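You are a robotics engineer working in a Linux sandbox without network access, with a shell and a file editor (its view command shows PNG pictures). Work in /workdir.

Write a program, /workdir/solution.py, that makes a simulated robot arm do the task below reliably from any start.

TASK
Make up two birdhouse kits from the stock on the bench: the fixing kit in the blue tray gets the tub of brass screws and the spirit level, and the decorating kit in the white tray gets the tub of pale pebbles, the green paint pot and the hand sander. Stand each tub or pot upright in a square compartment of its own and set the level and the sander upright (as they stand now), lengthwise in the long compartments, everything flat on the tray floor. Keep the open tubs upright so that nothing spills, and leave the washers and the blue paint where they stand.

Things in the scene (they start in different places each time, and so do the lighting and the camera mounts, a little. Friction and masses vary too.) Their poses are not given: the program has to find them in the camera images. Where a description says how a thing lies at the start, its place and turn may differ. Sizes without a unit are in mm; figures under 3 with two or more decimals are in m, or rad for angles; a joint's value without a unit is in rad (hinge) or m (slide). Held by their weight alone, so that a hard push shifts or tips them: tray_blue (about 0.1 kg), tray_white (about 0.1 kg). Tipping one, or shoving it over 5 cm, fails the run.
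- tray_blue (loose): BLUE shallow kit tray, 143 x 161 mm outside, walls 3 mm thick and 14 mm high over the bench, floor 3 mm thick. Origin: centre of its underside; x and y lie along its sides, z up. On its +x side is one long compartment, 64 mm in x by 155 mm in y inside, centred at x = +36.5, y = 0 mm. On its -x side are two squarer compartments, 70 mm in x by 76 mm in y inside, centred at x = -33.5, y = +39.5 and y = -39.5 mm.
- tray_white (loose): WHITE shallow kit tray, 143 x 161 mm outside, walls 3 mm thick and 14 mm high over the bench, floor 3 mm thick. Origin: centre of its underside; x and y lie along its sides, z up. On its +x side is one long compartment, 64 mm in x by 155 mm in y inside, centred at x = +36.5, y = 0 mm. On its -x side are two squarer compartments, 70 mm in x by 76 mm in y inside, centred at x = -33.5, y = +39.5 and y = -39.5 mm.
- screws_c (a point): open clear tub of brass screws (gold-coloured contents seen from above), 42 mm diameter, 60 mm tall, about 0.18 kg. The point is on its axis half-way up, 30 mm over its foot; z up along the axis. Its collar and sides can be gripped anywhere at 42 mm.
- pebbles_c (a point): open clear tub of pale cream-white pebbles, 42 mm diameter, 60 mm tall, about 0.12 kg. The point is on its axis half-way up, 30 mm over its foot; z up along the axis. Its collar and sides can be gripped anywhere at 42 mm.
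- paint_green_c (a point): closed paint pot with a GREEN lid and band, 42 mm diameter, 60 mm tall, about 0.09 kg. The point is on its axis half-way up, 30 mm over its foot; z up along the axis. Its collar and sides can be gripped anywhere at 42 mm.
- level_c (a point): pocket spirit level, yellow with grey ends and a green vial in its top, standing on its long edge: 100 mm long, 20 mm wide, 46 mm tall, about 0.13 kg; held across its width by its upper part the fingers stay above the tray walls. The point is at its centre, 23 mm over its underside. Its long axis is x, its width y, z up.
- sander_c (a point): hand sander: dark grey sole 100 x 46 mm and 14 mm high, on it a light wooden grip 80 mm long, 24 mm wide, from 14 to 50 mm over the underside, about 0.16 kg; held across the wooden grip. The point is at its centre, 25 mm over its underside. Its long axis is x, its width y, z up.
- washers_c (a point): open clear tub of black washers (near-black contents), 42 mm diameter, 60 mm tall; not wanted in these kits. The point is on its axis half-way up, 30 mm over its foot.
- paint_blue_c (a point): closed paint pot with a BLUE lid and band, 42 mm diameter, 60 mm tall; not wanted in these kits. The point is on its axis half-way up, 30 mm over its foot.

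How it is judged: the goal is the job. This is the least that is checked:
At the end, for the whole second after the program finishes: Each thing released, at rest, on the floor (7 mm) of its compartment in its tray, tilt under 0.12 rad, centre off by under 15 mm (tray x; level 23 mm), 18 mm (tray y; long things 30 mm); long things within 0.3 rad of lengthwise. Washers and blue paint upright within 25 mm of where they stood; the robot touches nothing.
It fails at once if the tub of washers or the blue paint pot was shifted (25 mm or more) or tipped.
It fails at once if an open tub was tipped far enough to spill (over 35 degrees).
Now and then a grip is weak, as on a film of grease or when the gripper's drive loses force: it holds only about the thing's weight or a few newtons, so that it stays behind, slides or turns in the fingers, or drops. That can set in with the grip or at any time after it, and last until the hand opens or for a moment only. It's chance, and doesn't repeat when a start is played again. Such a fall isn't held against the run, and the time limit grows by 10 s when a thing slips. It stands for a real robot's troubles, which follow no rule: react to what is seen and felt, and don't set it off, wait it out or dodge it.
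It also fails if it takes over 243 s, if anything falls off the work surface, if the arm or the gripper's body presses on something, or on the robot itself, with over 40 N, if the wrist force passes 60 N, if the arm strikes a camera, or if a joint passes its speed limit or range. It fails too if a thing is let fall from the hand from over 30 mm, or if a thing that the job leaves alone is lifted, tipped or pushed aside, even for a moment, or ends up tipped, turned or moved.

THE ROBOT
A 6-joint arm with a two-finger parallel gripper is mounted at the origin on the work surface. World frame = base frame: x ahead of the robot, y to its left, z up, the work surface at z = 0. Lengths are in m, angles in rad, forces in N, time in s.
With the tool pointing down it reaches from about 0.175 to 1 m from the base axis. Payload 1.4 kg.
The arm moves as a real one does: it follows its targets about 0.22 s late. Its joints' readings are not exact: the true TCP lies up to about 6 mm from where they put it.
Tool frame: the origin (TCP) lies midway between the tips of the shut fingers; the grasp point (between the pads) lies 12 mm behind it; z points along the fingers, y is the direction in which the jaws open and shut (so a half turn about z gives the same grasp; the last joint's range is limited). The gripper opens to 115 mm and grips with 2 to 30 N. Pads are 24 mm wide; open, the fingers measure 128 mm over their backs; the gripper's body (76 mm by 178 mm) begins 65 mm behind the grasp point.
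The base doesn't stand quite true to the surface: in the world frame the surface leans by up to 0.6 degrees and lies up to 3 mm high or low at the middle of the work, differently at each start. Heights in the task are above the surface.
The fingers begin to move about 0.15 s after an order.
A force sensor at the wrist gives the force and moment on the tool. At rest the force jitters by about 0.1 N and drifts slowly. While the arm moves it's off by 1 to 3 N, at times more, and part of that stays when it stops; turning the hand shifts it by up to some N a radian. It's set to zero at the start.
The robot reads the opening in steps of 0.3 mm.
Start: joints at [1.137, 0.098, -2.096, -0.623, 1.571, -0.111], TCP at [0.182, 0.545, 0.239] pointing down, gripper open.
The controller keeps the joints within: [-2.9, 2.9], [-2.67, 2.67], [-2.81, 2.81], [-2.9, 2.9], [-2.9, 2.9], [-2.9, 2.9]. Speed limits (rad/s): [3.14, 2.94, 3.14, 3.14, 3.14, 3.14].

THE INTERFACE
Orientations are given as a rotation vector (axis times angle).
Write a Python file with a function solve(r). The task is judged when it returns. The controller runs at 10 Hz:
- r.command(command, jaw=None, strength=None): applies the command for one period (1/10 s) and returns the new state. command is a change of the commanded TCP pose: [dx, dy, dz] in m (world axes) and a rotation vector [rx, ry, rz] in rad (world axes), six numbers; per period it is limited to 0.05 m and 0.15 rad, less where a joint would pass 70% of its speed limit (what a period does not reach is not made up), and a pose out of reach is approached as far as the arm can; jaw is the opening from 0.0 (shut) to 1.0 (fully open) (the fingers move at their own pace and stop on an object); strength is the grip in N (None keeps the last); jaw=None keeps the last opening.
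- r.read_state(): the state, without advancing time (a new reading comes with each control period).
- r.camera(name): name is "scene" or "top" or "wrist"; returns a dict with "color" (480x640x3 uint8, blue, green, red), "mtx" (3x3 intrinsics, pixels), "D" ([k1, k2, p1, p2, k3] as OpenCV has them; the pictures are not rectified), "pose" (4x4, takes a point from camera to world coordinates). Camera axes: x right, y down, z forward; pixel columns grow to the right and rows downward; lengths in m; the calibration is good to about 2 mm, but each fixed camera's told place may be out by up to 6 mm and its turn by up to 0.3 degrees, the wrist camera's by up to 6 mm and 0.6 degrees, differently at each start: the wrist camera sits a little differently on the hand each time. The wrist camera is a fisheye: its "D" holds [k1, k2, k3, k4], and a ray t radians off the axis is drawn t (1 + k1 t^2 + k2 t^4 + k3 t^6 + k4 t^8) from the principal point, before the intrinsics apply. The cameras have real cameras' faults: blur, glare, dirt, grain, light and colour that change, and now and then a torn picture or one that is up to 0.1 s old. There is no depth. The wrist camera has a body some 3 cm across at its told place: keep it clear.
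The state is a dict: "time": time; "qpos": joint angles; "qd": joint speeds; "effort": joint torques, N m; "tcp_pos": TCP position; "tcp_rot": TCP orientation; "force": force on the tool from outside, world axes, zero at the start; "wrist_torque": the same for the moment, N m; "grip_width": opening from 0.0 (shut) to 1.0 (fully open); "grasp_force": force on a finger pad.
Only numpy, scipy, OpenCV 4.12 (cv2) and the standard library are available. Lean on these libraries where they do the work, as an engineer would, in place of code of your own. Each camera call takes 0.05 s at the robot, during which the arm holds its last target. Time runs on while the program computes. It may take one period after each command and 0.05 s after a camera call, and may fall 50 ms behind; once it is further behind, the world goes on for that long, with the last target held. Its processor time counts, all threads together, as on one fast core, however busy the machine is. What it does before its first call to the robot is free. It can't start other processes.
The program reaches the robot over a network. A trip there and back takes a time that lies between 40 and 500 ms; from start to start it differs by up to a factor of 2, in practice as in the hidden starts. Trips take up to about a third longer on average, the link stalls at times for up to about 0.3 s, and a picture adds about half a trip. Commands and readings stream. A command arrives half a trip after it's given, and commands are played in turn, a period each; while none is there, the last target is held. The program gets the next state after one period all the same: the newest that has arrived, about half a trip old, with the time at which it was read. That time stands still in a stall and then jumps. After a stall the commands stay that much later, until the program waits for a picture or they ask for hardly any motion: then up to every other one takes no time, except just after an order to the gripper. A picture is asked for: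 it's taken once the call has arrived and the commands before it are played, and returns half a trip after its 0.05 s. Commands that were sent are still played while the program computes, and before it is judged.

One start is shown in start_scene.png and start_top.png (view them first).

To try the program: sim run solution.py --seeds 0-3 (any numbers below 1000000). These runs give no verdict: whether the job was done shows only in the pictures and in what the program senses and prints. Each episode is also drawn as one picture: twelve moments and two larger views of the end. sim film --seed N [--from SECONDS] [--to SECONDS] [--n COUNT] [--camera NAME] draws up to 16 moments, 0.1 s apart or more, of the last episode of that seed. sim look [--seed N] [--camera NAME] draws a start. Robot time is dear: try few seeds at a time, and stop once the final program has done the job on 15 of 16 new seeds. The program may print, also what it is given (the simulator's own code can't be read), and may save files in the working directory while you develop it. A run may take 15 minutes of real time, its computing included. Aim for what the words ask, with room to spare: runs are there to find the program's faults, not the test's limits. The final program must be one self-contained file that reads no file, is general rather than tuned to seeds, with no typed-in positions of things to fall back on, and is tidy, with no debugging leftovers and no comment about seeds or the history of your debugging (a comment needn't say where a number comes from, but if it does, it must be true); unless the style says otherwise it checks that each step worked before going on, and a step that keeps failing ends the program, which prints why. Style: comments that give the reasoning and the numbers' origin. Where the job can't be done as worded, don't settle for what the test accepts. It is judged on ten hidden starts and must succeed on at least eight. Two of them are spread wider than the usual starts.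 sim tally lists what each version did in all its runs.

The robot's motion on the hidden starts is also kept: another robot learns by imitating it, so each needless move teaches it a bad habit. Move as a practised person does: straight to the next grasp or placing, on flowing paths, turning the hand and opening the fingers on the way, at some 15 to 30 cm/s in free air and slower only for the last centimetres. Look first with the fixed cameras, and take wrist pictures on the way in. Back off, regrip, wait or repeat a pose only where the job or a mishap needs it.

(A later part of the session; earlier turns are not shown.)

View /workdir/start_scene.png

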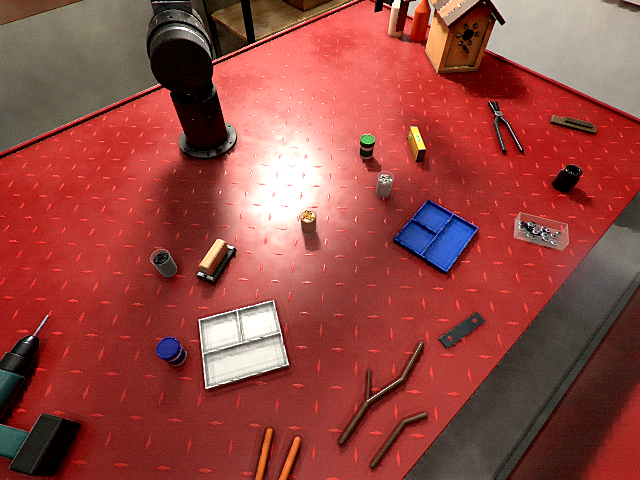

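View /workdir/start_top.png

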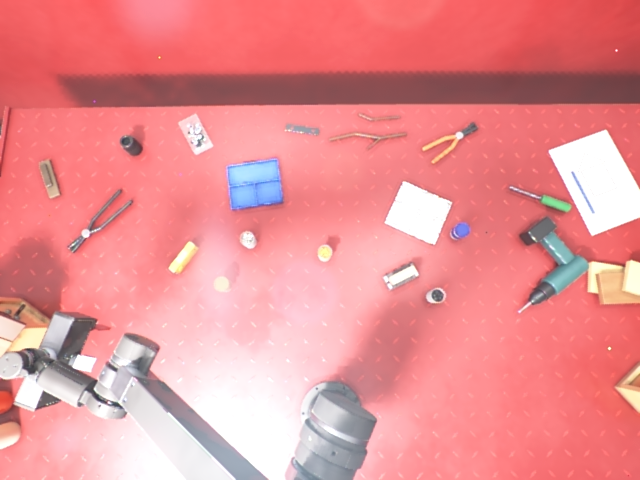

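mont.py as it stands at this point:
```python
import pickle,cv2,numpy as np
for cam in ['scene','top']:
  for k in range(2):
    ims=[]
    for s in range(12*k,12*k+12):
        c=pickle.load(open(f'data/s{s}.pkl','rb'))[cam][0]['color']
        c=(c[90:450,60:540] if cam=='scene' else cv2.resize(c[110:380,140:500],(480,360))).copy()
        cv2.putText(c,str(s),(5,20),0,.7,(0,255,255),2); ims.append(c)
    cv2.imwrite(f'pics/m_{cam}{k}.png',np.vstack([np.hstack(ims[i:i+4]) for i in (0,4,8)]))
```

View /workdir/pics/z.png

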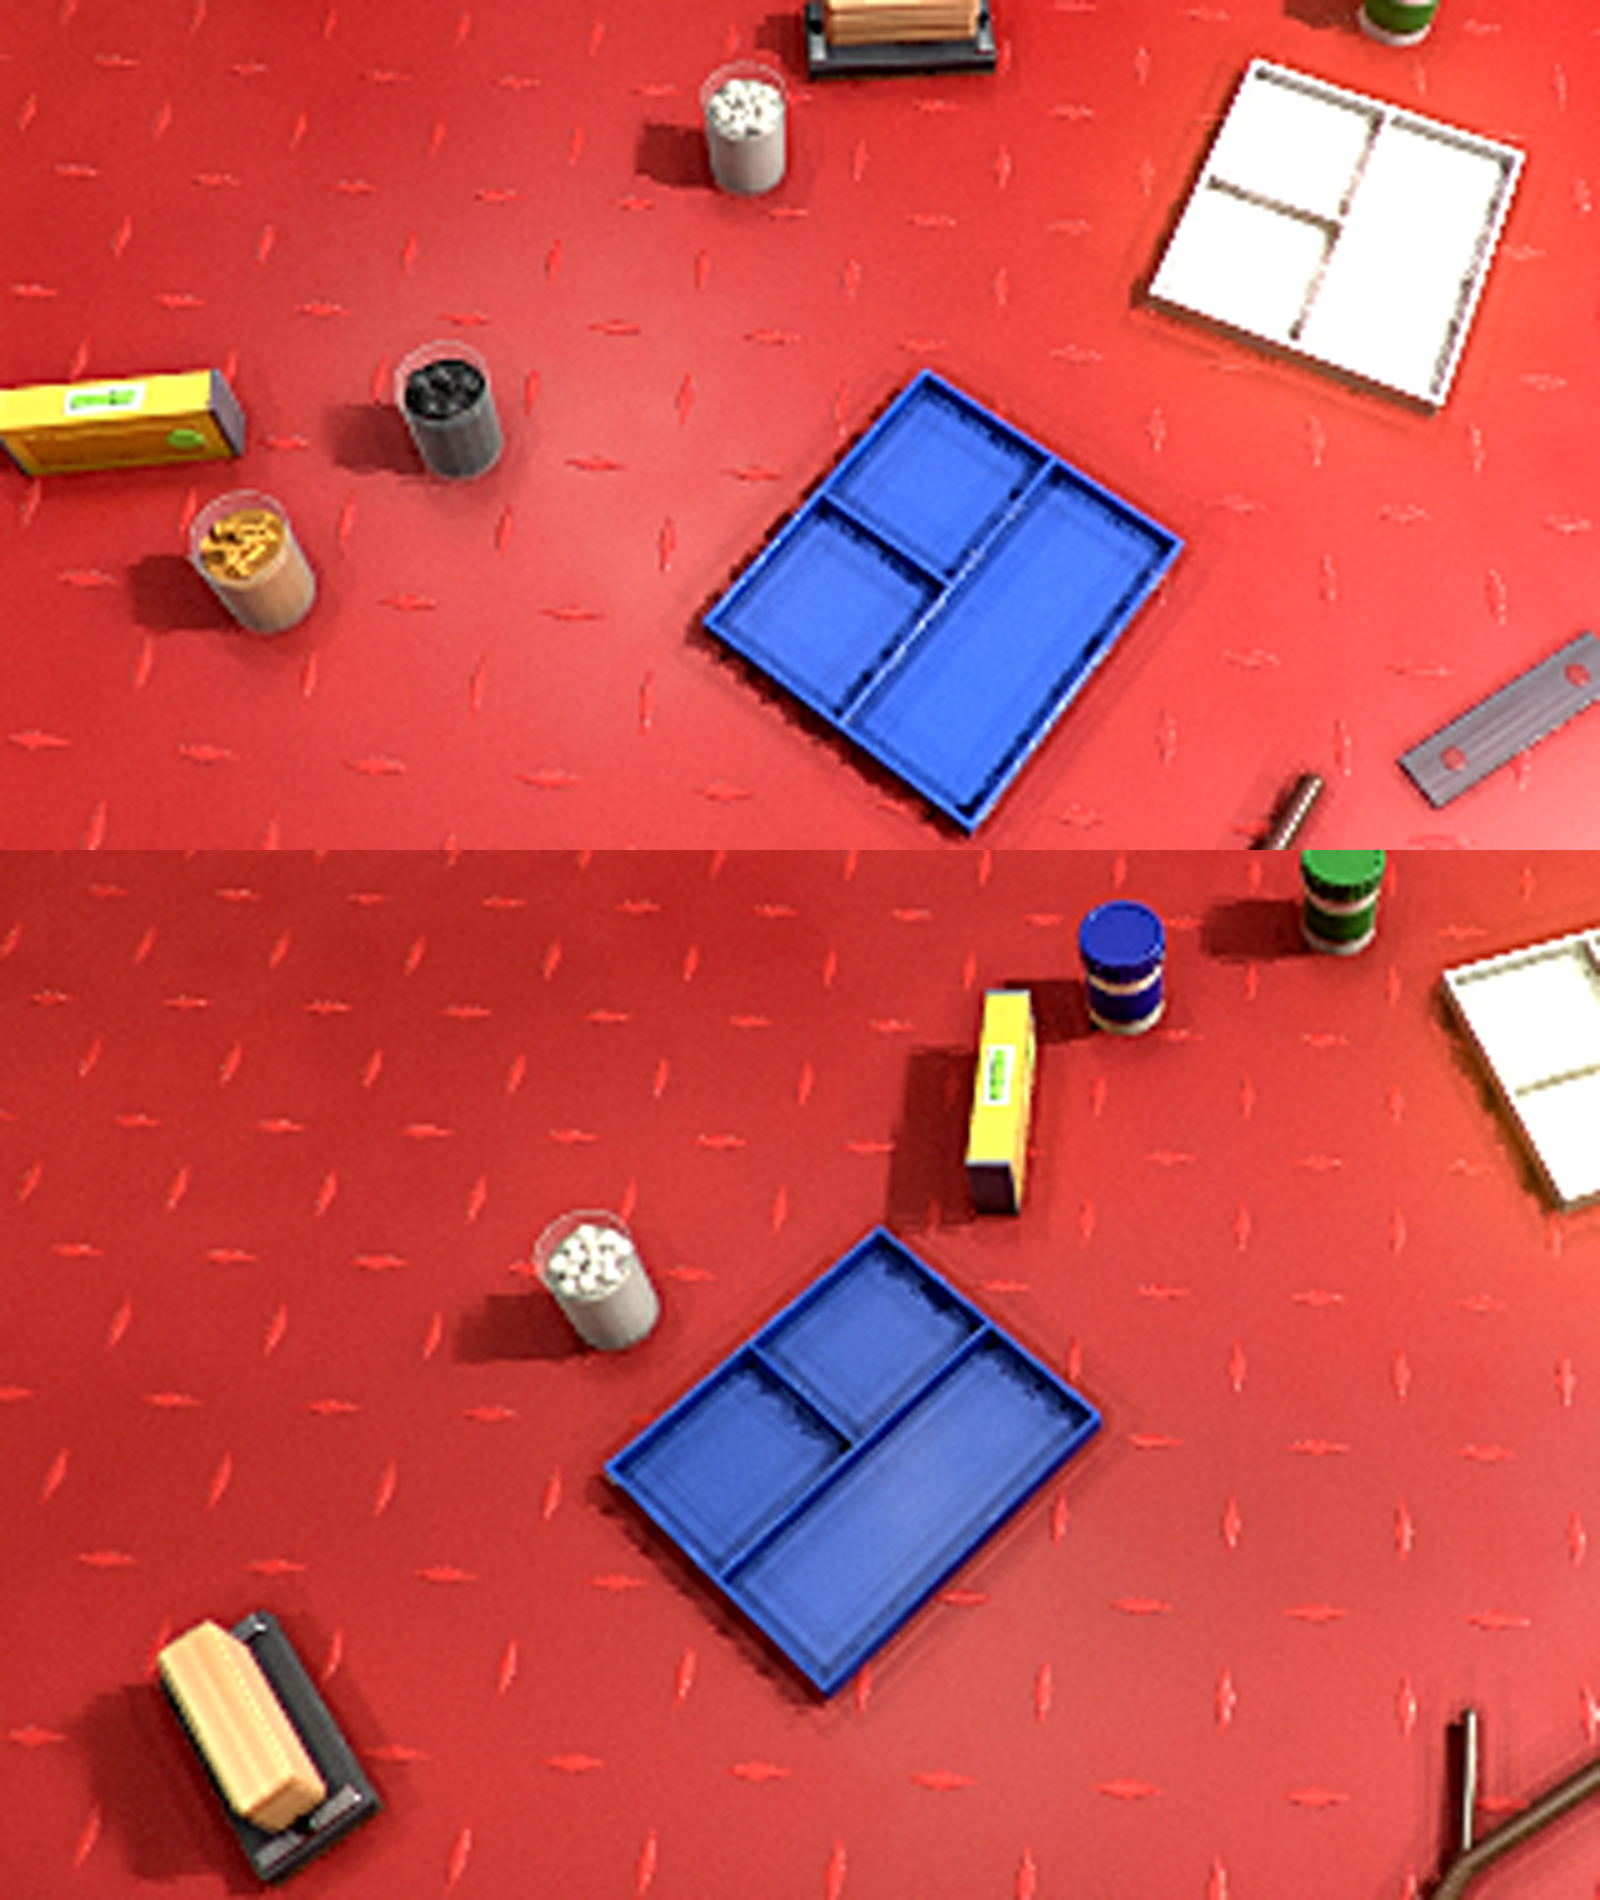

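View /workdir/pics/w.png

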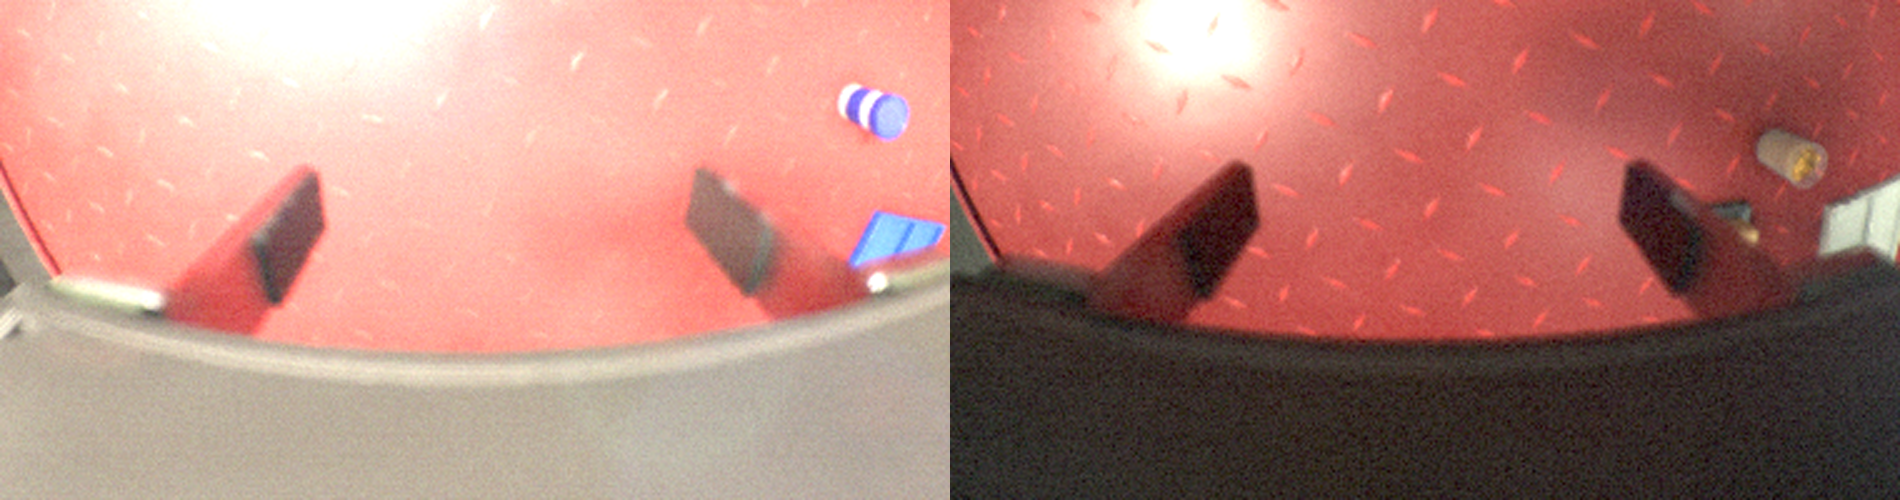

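```bash
cd /workdir; cat > vis.py <<'E'
import itertools
from dataclasses import dataclass, field

import cv2
import numpy as np
from scipy import ndimage, optimize
from scipy.spatial.transform import Rotation

cv2.setNumThreads(1)

def block(lx, ly, z0, z1, top, side, x=0.0, y=0.0):
    outline = np.array([[1, 1], [-1, 1], [-1, -1], [1, -1]]) * [lx / 2, ly / 2] + [x, y]
    return prism(outline, z0, z1, top, side)

def drum(radius, z0, z1, top, side):
    turn = np.linspace(0, 2 * np.pi, 20, endpoint=False)
    return prism(radius * np.c_[np.cos(turn), np.sin(turn)], z0, z1, top, side)

def prism(outline, z0, z1, top, side):
    rings = [np.c_[outline, np.full(len(outline), z)] for z in (z0, z1)]
    return np.vstack(rings) / 1000, top, side

def tub(top, side):
    return [drum(19.5, 0, 48, side, side), drum(17, 48, 48.5, top, top)]

def pot(lid, band):
    pale = (170, 160, 150)
    return [drum(19.5, 0, 10, pale, pale), drum(19.5, 10, 36, band, band),
            drum(19.5, 36, 48, pale, pale), drum(21, 48, 60, lid, band)]

def tray(lit, shaded):
    return [block(143, 161, 0, 14, lit, shaded),
            block(3, 155, 8, 14, shaded, shaded, x=3), block(70, 3, 8, 14, shaded, shaded, x=-33.5)]

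BENCH = (195, 60, 62)
SHAPES = {
    "blue tray": tray((60, 95, 205), (35, 55, 150)),
    "white tray": tray((240, 238, 235), (175, 165, 155)),
    "level": [block(100, 20, 0, 46, (240, 215, 70), (185, 140, 30)), block(30, 12, 46, 46.1, (190, 230, 140), (190, 230, 140))],
    "sander": [block(100, 46, 0, 14, (65, 60, 60), (35, 30, 30)), block(80, 24, 14, 50, (240, 190, 130), (170, 115, 65))],
    "green paint": pot((60, 155, 65), (35, 90, 30)),
    "blue paint": pot((50, 65, 190), (25, 30, 115)),
    "screws": tub((205, 145, 65), (165, 115, 75)),
    "washers": tub((45, 42, 42), (90, 80, 80)),
    "pebbles": tub((225, 215, 205), (165, 150, 142)),
}

def features(rgb):
    rgb = np.asarray(rgb, np.float32)
    r, g, b = rgb[..., 0], rgb[..., 1], rgb[..., 2]
    total = r + g + b + 60
    return np.stack([(r - g) / total, 1.3 * (g - b) / total, 0.13 * np.log(total)], -1)

def pose_of(x, y, z, yaw, pitch=0.0):
    c, s, cp, sp = np.cos(yaw), np.sin(yaw), np.cos(pitch), np.sin(pitch)
    return np.array([[c * cp, -s, c * sp, x], [s * cp, c, s * sp, y], [-sp, 0, cp, z], [0, 0, 0, 1]])

def carry(pose, points):
    return points @ pose[:3, :3].T + pose[:3, 3]

class Picture:
    def __init__(self, shot, fisheye=False):
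        self.rgb = cv2.GaussianBlur(shot["color"], (0, 0), 0.7)[..., ::-1].copy()
        self.mtx, self.dist = np.array(shot["mtx"]), np.array(shot["D"])
        self.pose, self.fisheye = np.array(shot["pose"]), fisheye
    def pixels(self, points):
        x, y, z = np.moveaxis((points - self.pose[:3, 3]) @ self.pose[:3, :3], -1, 0)
        if self.fisheye:
            off = np.hypot(x, y) + 1e-9
            t = np.arctan2(off, z)
            scale = t * np.polyval([*self.dist[::-1], 1], t * t) / off
            u, v = x * scale, y * scale
        else:
            k1, k2, p1, p2, k3 = self.dist
            x, y = x / z, y / z
            r2 = np.minimum(x * x + y * y, 1.5)
            scale = np.polyval([k3, k2, k1, 1], r2)
            u = x * scale + 2 * p1 * x * y + p2 * (r2 + 2 * x * x)
            v = y * scale + 2 * p2 * x * y + p1 * (r2 + 2 * y * y)
        return (np.float32(self.mtx[0, 0] * u + self.mtx[0, 2]), np.float32(self.mtx[1, 1] * v + self.mtx[1, 2]))

class Plan:
    def __init__(self, picture, centre, half, res):
        self.eye, self.centre, self.res = picture.pose[:3, 3], np.array(centre, float), res
        self.mid = int(np.ceil(half / res))
        steps = np.arange(-self.mid, self.mid + 1) * res
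        self.grid = self.centre + np.stack([*np.meshgrid(steps, steps), np.zeros((len(steps),) * 2)], -1)
        self.rgb = cv2.remap(picture.rgb, *picture.pixels(self.grid), cv2.INTER_LINEAR, borderMode=cv2.BORDER_REPLICATE)
        self.feat = features(self.rgb)
    def cells(self, points):
        ray = points - self.eye
        hit = self.eye[:2] + ray[:, :2] * (self.centre[2] - self.eye[2]) / np.minimum(ray[:, 2:], -1e-3)
        return (hit - self.centre[:2]) / self.res + self.mid
    def labels(self, solids, pose):
        canvas = np.zeros(self.feat.shape[:2], np.uint8)
        for i, (corners, _, _) in enumerate(solids):
            cells = np.int32(np.round(self.cells(carry(pose, corners)) * 16))
            cv2.fillConvexPoly(canvas, cv2.convexHull(cells), 2 * i + 2, shift=4)
            cv2.fillConvexPoly(canvas, cells[len(cells) // 2:], 2 * i + 1, shift=4)
        return canvas

def palette(solids):
    return features([BENCH] + [colour for solid in solids for colour in solid[1:]])

def grow(mask, cells):
    return cv2.distanceTransform(np.uint8(mask == 0), cv2.DIST_L2, 3) <= cells

def correlate(plan, solids, pose, reach):
    labels = plan.labels(solids, pose)
    n = int(round(reach / plan.res))
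    labels = labels[n:-n, n:-n]
    mask = np.float32(grow(labels, 0.010 / plan.res))
    model = cv2.GaussianBlur(palette(solids)[labels], (0, 0), 0.7)
    model = (model - model[mask > 0].mean(0)) * mask[..., None]
    slide = lambda image, kernel: cv2.matchTemplate(image, kernel, cv2.TM_CCORR)
    area = mask.sum()
    feat = plan.feat - plan.feat.mean((0, 1))
    spread = slide((feat ** 2).sum(-1), mask) - sum(slide(c, mask) ** 2 for c in cv2.split(feat)) / area
    return slide(feat, model) / np.sqrt((model ** 2).sum() * (np.maximum(spread, 0) + area * 0.035 ** 2))

def extent(solids):
    pts = np.vstack([s[0] for s in solids])
    return np.hypot(*pts[:, :2].T).max(), pts[:, 2].max()

def scan(pictures, name, xy, yaws, reach, res):
    solids = SHAPES[name]
    radius, height = extent(solids)
    plans = [Plan(p, [*xy, height / 2], radius + height * 0.4 + 0.012 + reach, res) for p in pictures]
    best = (-1,)
    for yaw in yaws:
        maps = [correlate(plan, solids, pose_of(*xy, 0, yaw), reach) for plan in plans]
        both = np.mean([(m + cv2.dilate(m, np.ones((3, 3))) * 3) / 4 for m in maps], 0)
        _, score, _, at = cv2.minMaxLoc(both)
        if score > best[0]:
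            best = (score, xy + (np.array(at) - len(both) // 2) * res, yaw, [round(float(cv2.dilate(m, np.ones((3, 3)))[at[1],at[0]]),2) for m in maps])
    return best

def spots(pictures, name, taken, count):
    solids = SHAPES[name]
    radius, height = extent(solids)
    is_tray = name.endswith("tray")
    res = 0.005
    colour = palette(solids)[1 if is_tray or name=='level' else -2] - features(BENCH)
    size = (0.04 if is_tray else 0.011) / res
    total = 0
    for picture in pictures:
        plan = Plan(picture, [0.3, 0, height * 0.85], 0.62, res)
        like = plan.feat @ colour
        total = total + cv2.GaussianBlur(like, (0, 0), size) - cv2.GaussianBlur(like, (0, 0), 2 * size)
    xy = plan.grid[..., :2]
    rho = np.linalg.norm(xy, axis=-1)
    ok = (rho > 0.17) & (rho < 0.74) & (xy[..., 0] > 0.05)
    for other, (_, at, yaw, _) in taken.items():
        local = (xy - at) @ pose_of(0,0,0,yaw)[:2,:2]
        box = np.abs(np.vstack([s[0] for s in SHAPES[other]])[:, :2]).max(0)
        ok &= np.linalg.norm(np.maximum(np.abs(local) - box, 0), axis=-1) > 0.012
    ok &= total == ndimage.maximum_filter(total, 7)
    order = np.argsort(-total[ok])[:count]
    return xy[ok][order]

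def survey(pictures, log=None):
    found = {}
    for name in SHAPES:
        if name.endswith("tray"):
            n, yaws, reach, res = 3, np.arange(0, np.pi, np.pi / 18), 0.03, 0.006
        elif name in ("level", "sander"):
            n, yaws, reach, res = 5, np.arange(0, np.pi, np.pi / 12), 0.028, 0.004
        else:
            n, yaws, reach, res = 8, [0], 0.018, 0.003
        tries = [scan(pictures, name, xy, yaws, reach, res) for xy in spots(pictures, name, found, n)]
        k = int(np.argmax([t[0] for t in tries]))
        found[name] = tries[k]
        if log is not None:
            log[name] = (k, tries[k][0], max([t[0] for t in tries if np.linalg.norm(t[1] - tries[k][1]) > 0.04] + [0]))
    return found
E
cat > t1.py <<'E'
import pickle,time,sys
from vis import *
ims=[];allp=[]
for s in range(24):
    d=pickle.load(open(f'data/s{s}.pkl','rb'))
    t=time.process_time()
    P=[Picture(d[c][0]) for c in ('scene','top')]
    log={};f=survey(P,log)
    print(s,'%.1fs'%(time.process_time()-t),' '.join('%s:%d %.2f/%.2f'%(k[:3]+k[-1],*v) for k,v in log.items()))
    im=d['scene'][0]['color'].copy()
    for k,(sc,xy,yaw,_) in f.items():
        allp.append((k,*xy))
        for so in SHAPES[k]:
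            u,v=P[0].pixels(carry(pose_of(*xy,0,yaw),so[0]))
            cv2.polylines(im,[cv2.convexHull(np.int32(np.c_[u,v]*16))],True,(255,255,0),1,cv2.LINE_AA,4)
        cv2.putText(im,k[:3],(int(u[0])+8,int(v[0])),0,.45,(0,0,0),1)
    ims.append(im[90:450,60:540])
for k in (0,1): cv2.imwrite(f'pics/d{k}.png',np.vstack([np.hstack(ims[12*k+i:12*k+i+4]) for i in (0,4,8)]))
a=np.array([p[1:] for p in allp if 'tray' not in p[0]]);print(a.min(0),a.max(0),np.hypot(*a.T).min(),np.hypot(*a.T).max())
a=np.array([p[1:] for p in allp if 'tray' in p[0]]);print(a.min(0),a.max(0),np.hypot(*a.T).min(),np.hypot(*a.T).max())
E
python3 t1.py
```

```text
0 16.0s bluy:1 0.55/0.55 whiy:0 0.43/0.19 levl:1 0.60/0.35 sanr:2 0.41/0.40 gret:0 0.84/0.73 blut:0 0.60/0.53 scrs:0 0.57/0.48 wass:0 0.41/0.39 pebs:0 0.47/0.30
1 15.3s bluy:0 0.85/0.52 whiy:0 0.76/0.24 levl:3 0.45/0.37 sanr:1 0.49/0.45 gret:0 0.84/0.66 blut:0 0.77/0.47 scrs:2 0.67/0.52 wass:2 0.76/0.43 pebs:0 0.43/0.33
2 16.1s bluy:0 0.81/0.68 whiy:0 0.88/0.15 levl:1 0.73/0.55 sanr:4 0.82/0.41 gret:0 0.82/0.81 blut:0 0.74/0.54 scrs:0 0.82/0.63 wass:0 0.84/0.69 pebs:1 0.77/0.38
3 15.8s bluy:0 0.83/0.69 whiy:0 0.80/0.22 levl:1 0.81/0.42 sanr:3 0.79/0.46 gret:0 0.88/0.76 blut:0 0.87/0.52 scrs:0 0.82/0.70 wass:0 0.78/0.77 pebs:1 0.72/0.42
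4 15.5s bluy:0 0.88/0.67 whiy:0 0.85/0.18 levl:1 0.82/0.51 sanr:2 0.77/0.43 gret:0 0.80/0.73 blut:0 0.86/0.54 scrs:1 0.62/0.41 wass:0 0.39/0.37 pebs:1 0.43/0.38
5 15.4s bluy:0 0.69/0.37 whiy:0 0.56/0.17 levl:3 0.45/0.38 sanr:0 0.39/0.37 gret:1 0.73/0.67 blut:0 0.77/0.49 scrs:0 0.60/0.50 wass:4 0.48/0.42 pebs:0 0.40/0.23
6 15.5s bluy:0 0.87/0.61 whiy:0 0.83/0.21 levl:2 0.72/0.39 sanr:1 0.43/0.41 gret:0 0.88/0.74 blut:0 0.81/0.51 scrs:0 0.78/0.67 wass:0 0.85/0.37 pebs:1 0.38/0.37
7 15.4s bluy:0 0.87/0.62 whiy:0 0.83/0.20 levl:1 0.83/0.49 sanr:4 0.80/0.46 gret:0 0.86/0.81 blut:0 0.87/0.52 scrs:0 0.85/0.71 wass:1 0.85/0.75 pebs:1 0.85/0.41
8 15.5s bluy:0 0.89/0.67 whiy:0 0.84/0.22 levl:1 0.82/0.41 sanr:4 0.77/0.43 gret:0 0.90/0.73 blut:0 0.79/0.56 scrs:0 0.70/0.64 wass:0 0.86/0.39 pebs:1 0.45/0.28
9 15.2s bluy:0 0.81/0.47 whiy:0 0.62/0.22 levl:4 0.49/0.33 sanr:0 0.36/0.30 gret:0 0.70/0.61 blut:0 0.79/0.25 scrs:1 0.54/0.40 wass:1 0.37/0.31 pebs:2 0.30/0.29
10 15.3s bluy:0 0.80/0.59 whiy:0 0.82/0.24 levl:2 0.71/0.37 sanr:0 0.41/0.40 gret:0 0.76/0.70 blut:0 0.85/0.51 scrs:0 0.67/0.64 wass:1 0.82/0.41 pebs:0 0.42/0.34
11 15.9s bluy:0 0.65/0.51 whiy:0 0.69/0.22 levl:1 0.76/0.43 sanr:2 0.65/0.41 gret:0 0.88/0.70 blut:0 0.64/0.44 scrs:0 0.67/0.49 wass:0 0.67/0.29 pebs:0 0.32/0.19
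12 14.9s bluy:0 0.87/0.63 whiy:0 0.85/0.24 levl:3 0.70/0.43 sanr:4 0.79/0.48 gret:0 0.88/0.75 blut:0 0.69/0.52 scrs:0 0.83/0.65 wass:0 0.87/0.58 pebs:0 0.68/0.24
13 12.5s bluy:0 0.84/0.56 whiy:0 0.75/0.17 levl:1 0.81/0.39 sanr:0 0.43/0.38 gret:1 0.78/0.72 blut:0 0.74/0.55 scrs:1 0.66/0.60 wass:0 0.83/0.40 pebs:2 0.43/0.42
14 12.5s bluy:0 0.63/0.59 whiy:0 0.78/0.23 levl:1 0.79/0.54 sanr:4 0.78/0.42 gret:0 0.84/0.74 blut:0 0.85/0.53 scrs:0 0.81/0.67 wass:0 0.83/0.72 pebs:0 0.82/0.37
15 12.8s bluy:0 0.89/0.62 whiy:0 0.82/0.24 levl:1 0.80/0.50 sanr:2 0.82/0.43 gret:1 0.75/0.68 blut:0 0.90/0.48 scrs:0 0.65/0.63 wass:1 0.81/0.67 pebs:2 0.78/0.34
16 12.8s bluy:0 0.88/0.62 whiy:0 0.82/0.26 levl:2 0.76/0.36 sanr:4 0.80/0.39 gret:0 0.74/0.70 blut:0 0.74/0.52 scrs:0 0.73/0.64 wass:0 0.85/0.69 pebs:0 0.81/0.23
17 13.7s bluy:0 0.64/0.63 whiy:0 0.83/0.17 levl:1 0.74/0.35 sanr:4 0.74/0.41 gret:0 0.71/0.69 blut:0 0.73/0.32 scrs:0 0.80/0.42 wass:3 0.47/0.47 pebs:2 0.55/0.40
18 15.1s bluy:0 0.80/0.58 whiy:0 0.79/0.21 levl:1 0.81/0.47 sanr:3 0.77/0.44 gret:0 0.88/0.69 blut:0 0.80/0.49 scrs:2 0.66/0.58 wass:0 0.78/0.37 pebs:0 0.38/0.32
19 15.5s bluy:0 0.87/0.63 whiy:0 0.82/0.24 levl:1 0.72/0.50 sanr:2 0.78/0.43 gret:0 0.89/0.73 blut:0 0.88/0.54 scrs:1 0.69/0.63 wass:0 0.81/0.70 pebs:0 0.81/0.25
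20 15.5s bluy:0 0.87/0.62 whiy:0 0.83/0.22 levl:2 0.78/0.38 sanr:4 0.55/0.48 gret:0 0.89/0.80 blut:0 0.62/0.56 scrs:0 0.87/0.72 wass:0 0.87/0.80 pebs:0 0.90/0.32
21 14.9s bluy:0 0.79/0.43 whiy:0 0.66/0.22 levl:3 0.64/0.37 sanr:0 0.42/0.42 gret:1 0.77/0.71 blut:0 0.75/0.47 scrs:0 0.64/0.54 wass:2 0.74/0.43 pebs:3 0.48/0.45
22 15.9s bluy:0 0.87/0.59 whiy:0 0.73/0.27 levl:2 0.76/0.39 sanr:3 0.76/0.42 gret:0 0.81/0.80 blut:0 0.88/0.56 scrs:0 0.83/0.68 wass:0 0.84/0.76 pebs:0 0.85/0.41
23 14.4s bluy:0 0.85/0.68 whiy:0 0.84/0.18 levl:1 0.70/0.39 sanr:2 0.47/0.41 gret:0 0.83/0.74 blut:0 0.84/0.53 scrs:1 0.65/0.65 wass:0 0.74/0.48 pebs:2 0.55/0.52
[ 0.26  -0.617] [0.578 0.465] 0.3985021957279533 0.7040063920164361
[ 0.516 -0.28 ] [0.701 0.299] 0.523790034269458 0.7188059543437297
```

```bash
cd /workdir; cat > t2.py <<'E'
import pickle,cProfile,pstats
from vis import *
d=pickle.load(open(f'data/s3.pkl','rb'))
P=[Picture(d[c][0]) for c in ('scene','top')]
cProfile.run('survey(P)','/tmp/p');pstats.Stats('/tmp/p').sort_stats('tottime').print_stats(14)
E
python3 t2.py | cut -c1-150; env | grep -i thread; python3 -c "import numpy,scipy;print(numpy.__version__,scipy.__version__)"
```

View /workdir/pics/d0.png

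```text
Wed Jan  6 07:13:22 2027    /tmp/p

         74502 function calls in 15.408 seconds

   Ordered by: internal time
   List reduced from 126 to 14 due to restriction <14>

   ncalls  tottime  percall  cumtime  percall filename:lineno(function)
     2680   13.024    0.005   13.024    0.005 {matchTemplate}
      536    0.314    0.001   14.243    0.027 /workdir/vis.py:108(correlate)
     3159    0.276    0.000    0.276    0.000 {method 'reduce' of 'numpy.ufunc' objects}
      130    0.205    0.002    0.245    0.002 /workdir/vis.py:66(pixels)
        9    0.203    0.023    0.822    0.091 /workdir/vis.py:138(spots)
     2144    0.105    0.000    5.809    0.003 /workdir/vis.py:118(<genexpr>)
      572    0.102    0.000    0.102    0.000 {GaussianBlur}
      536    0.086    0.000    0.086    0.000 {split}
      684    0.067    0.000    0.141    0.000 /workdir/vis.py:48(features)
      130    0.065    0.001    0.517    0.004 /workdir/vis.py:83(__init__)
       56    0.057    0.001   14.574    0.260 /workdir/vis.py:125(scan)
     1352    0.057    0.000    0.057    0.000 /workdir/vis.py:90(cells)
      536    0.052    0.000    5.861    0.011 {built-in method builtins.sum}


2.3.5 1.16.1
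```

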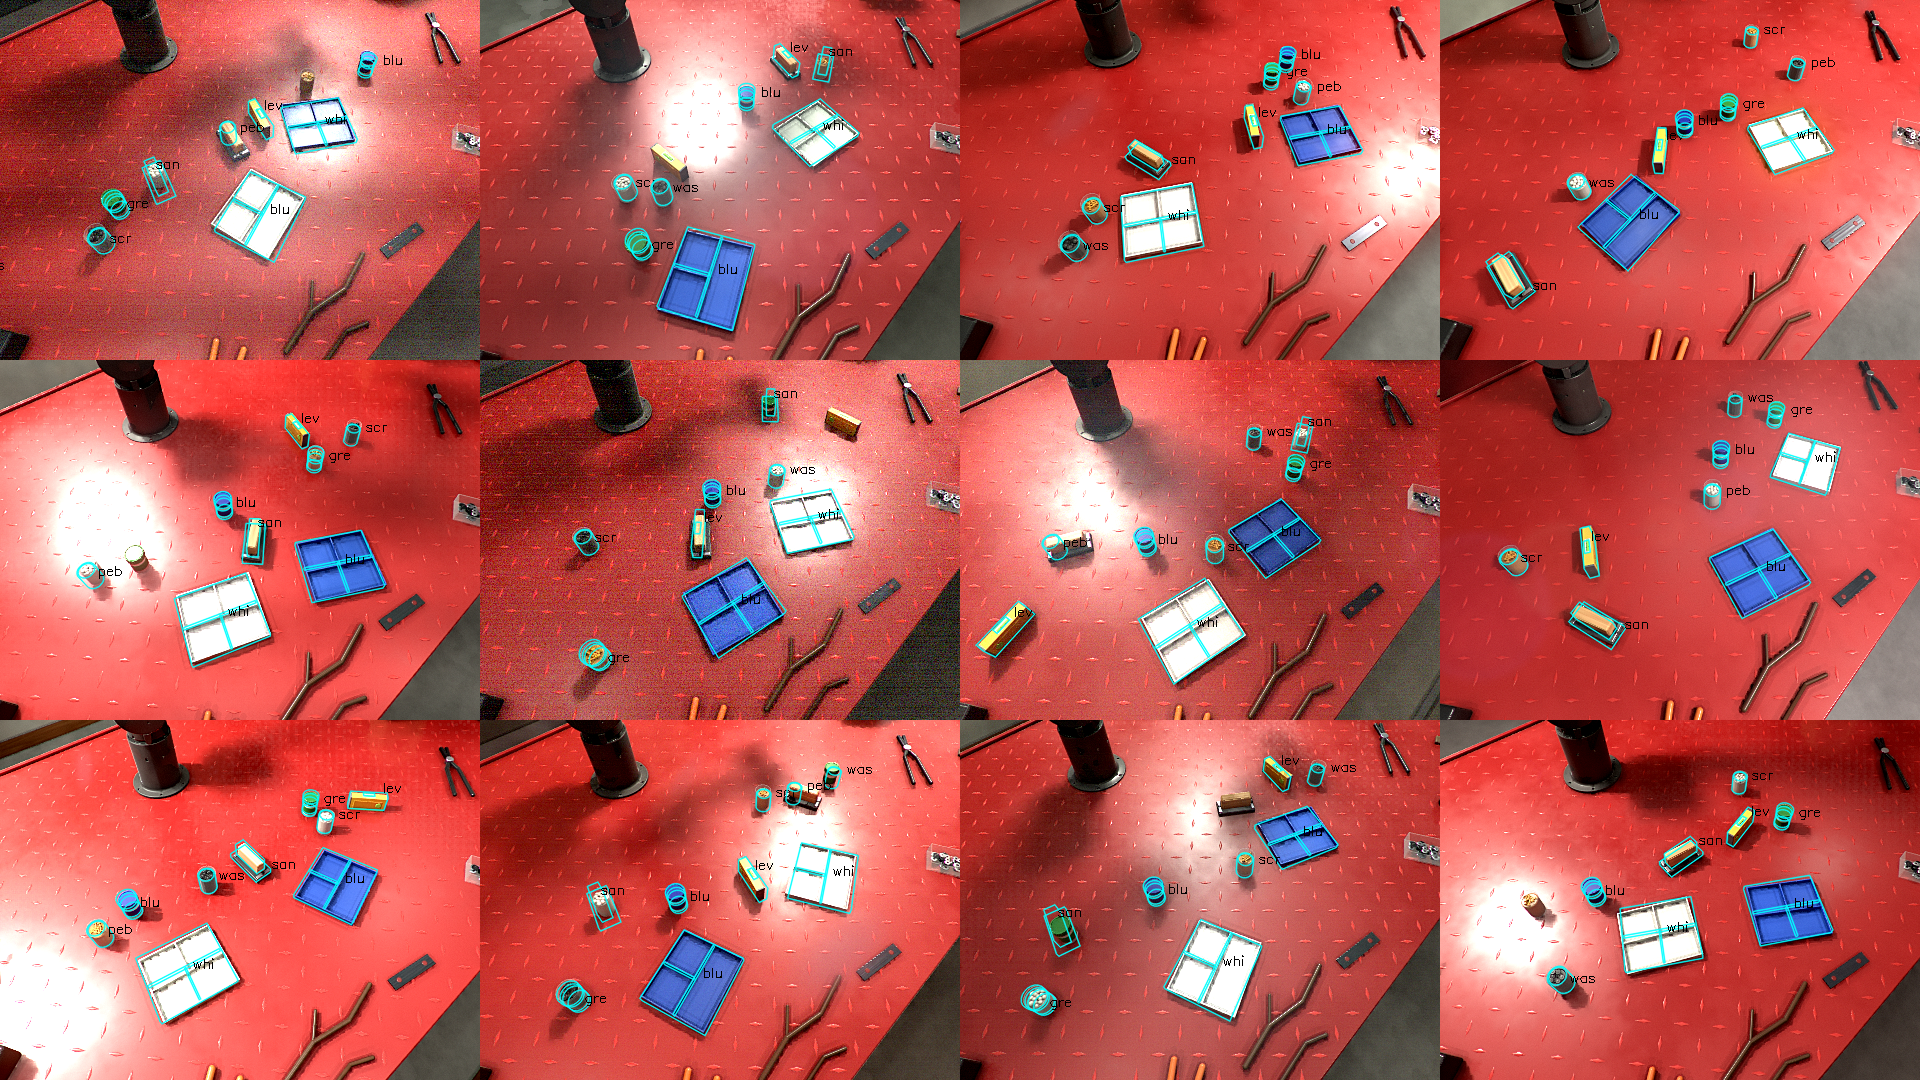

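View /workdir/pics/d0.png

View /workdir/pics/d1.png

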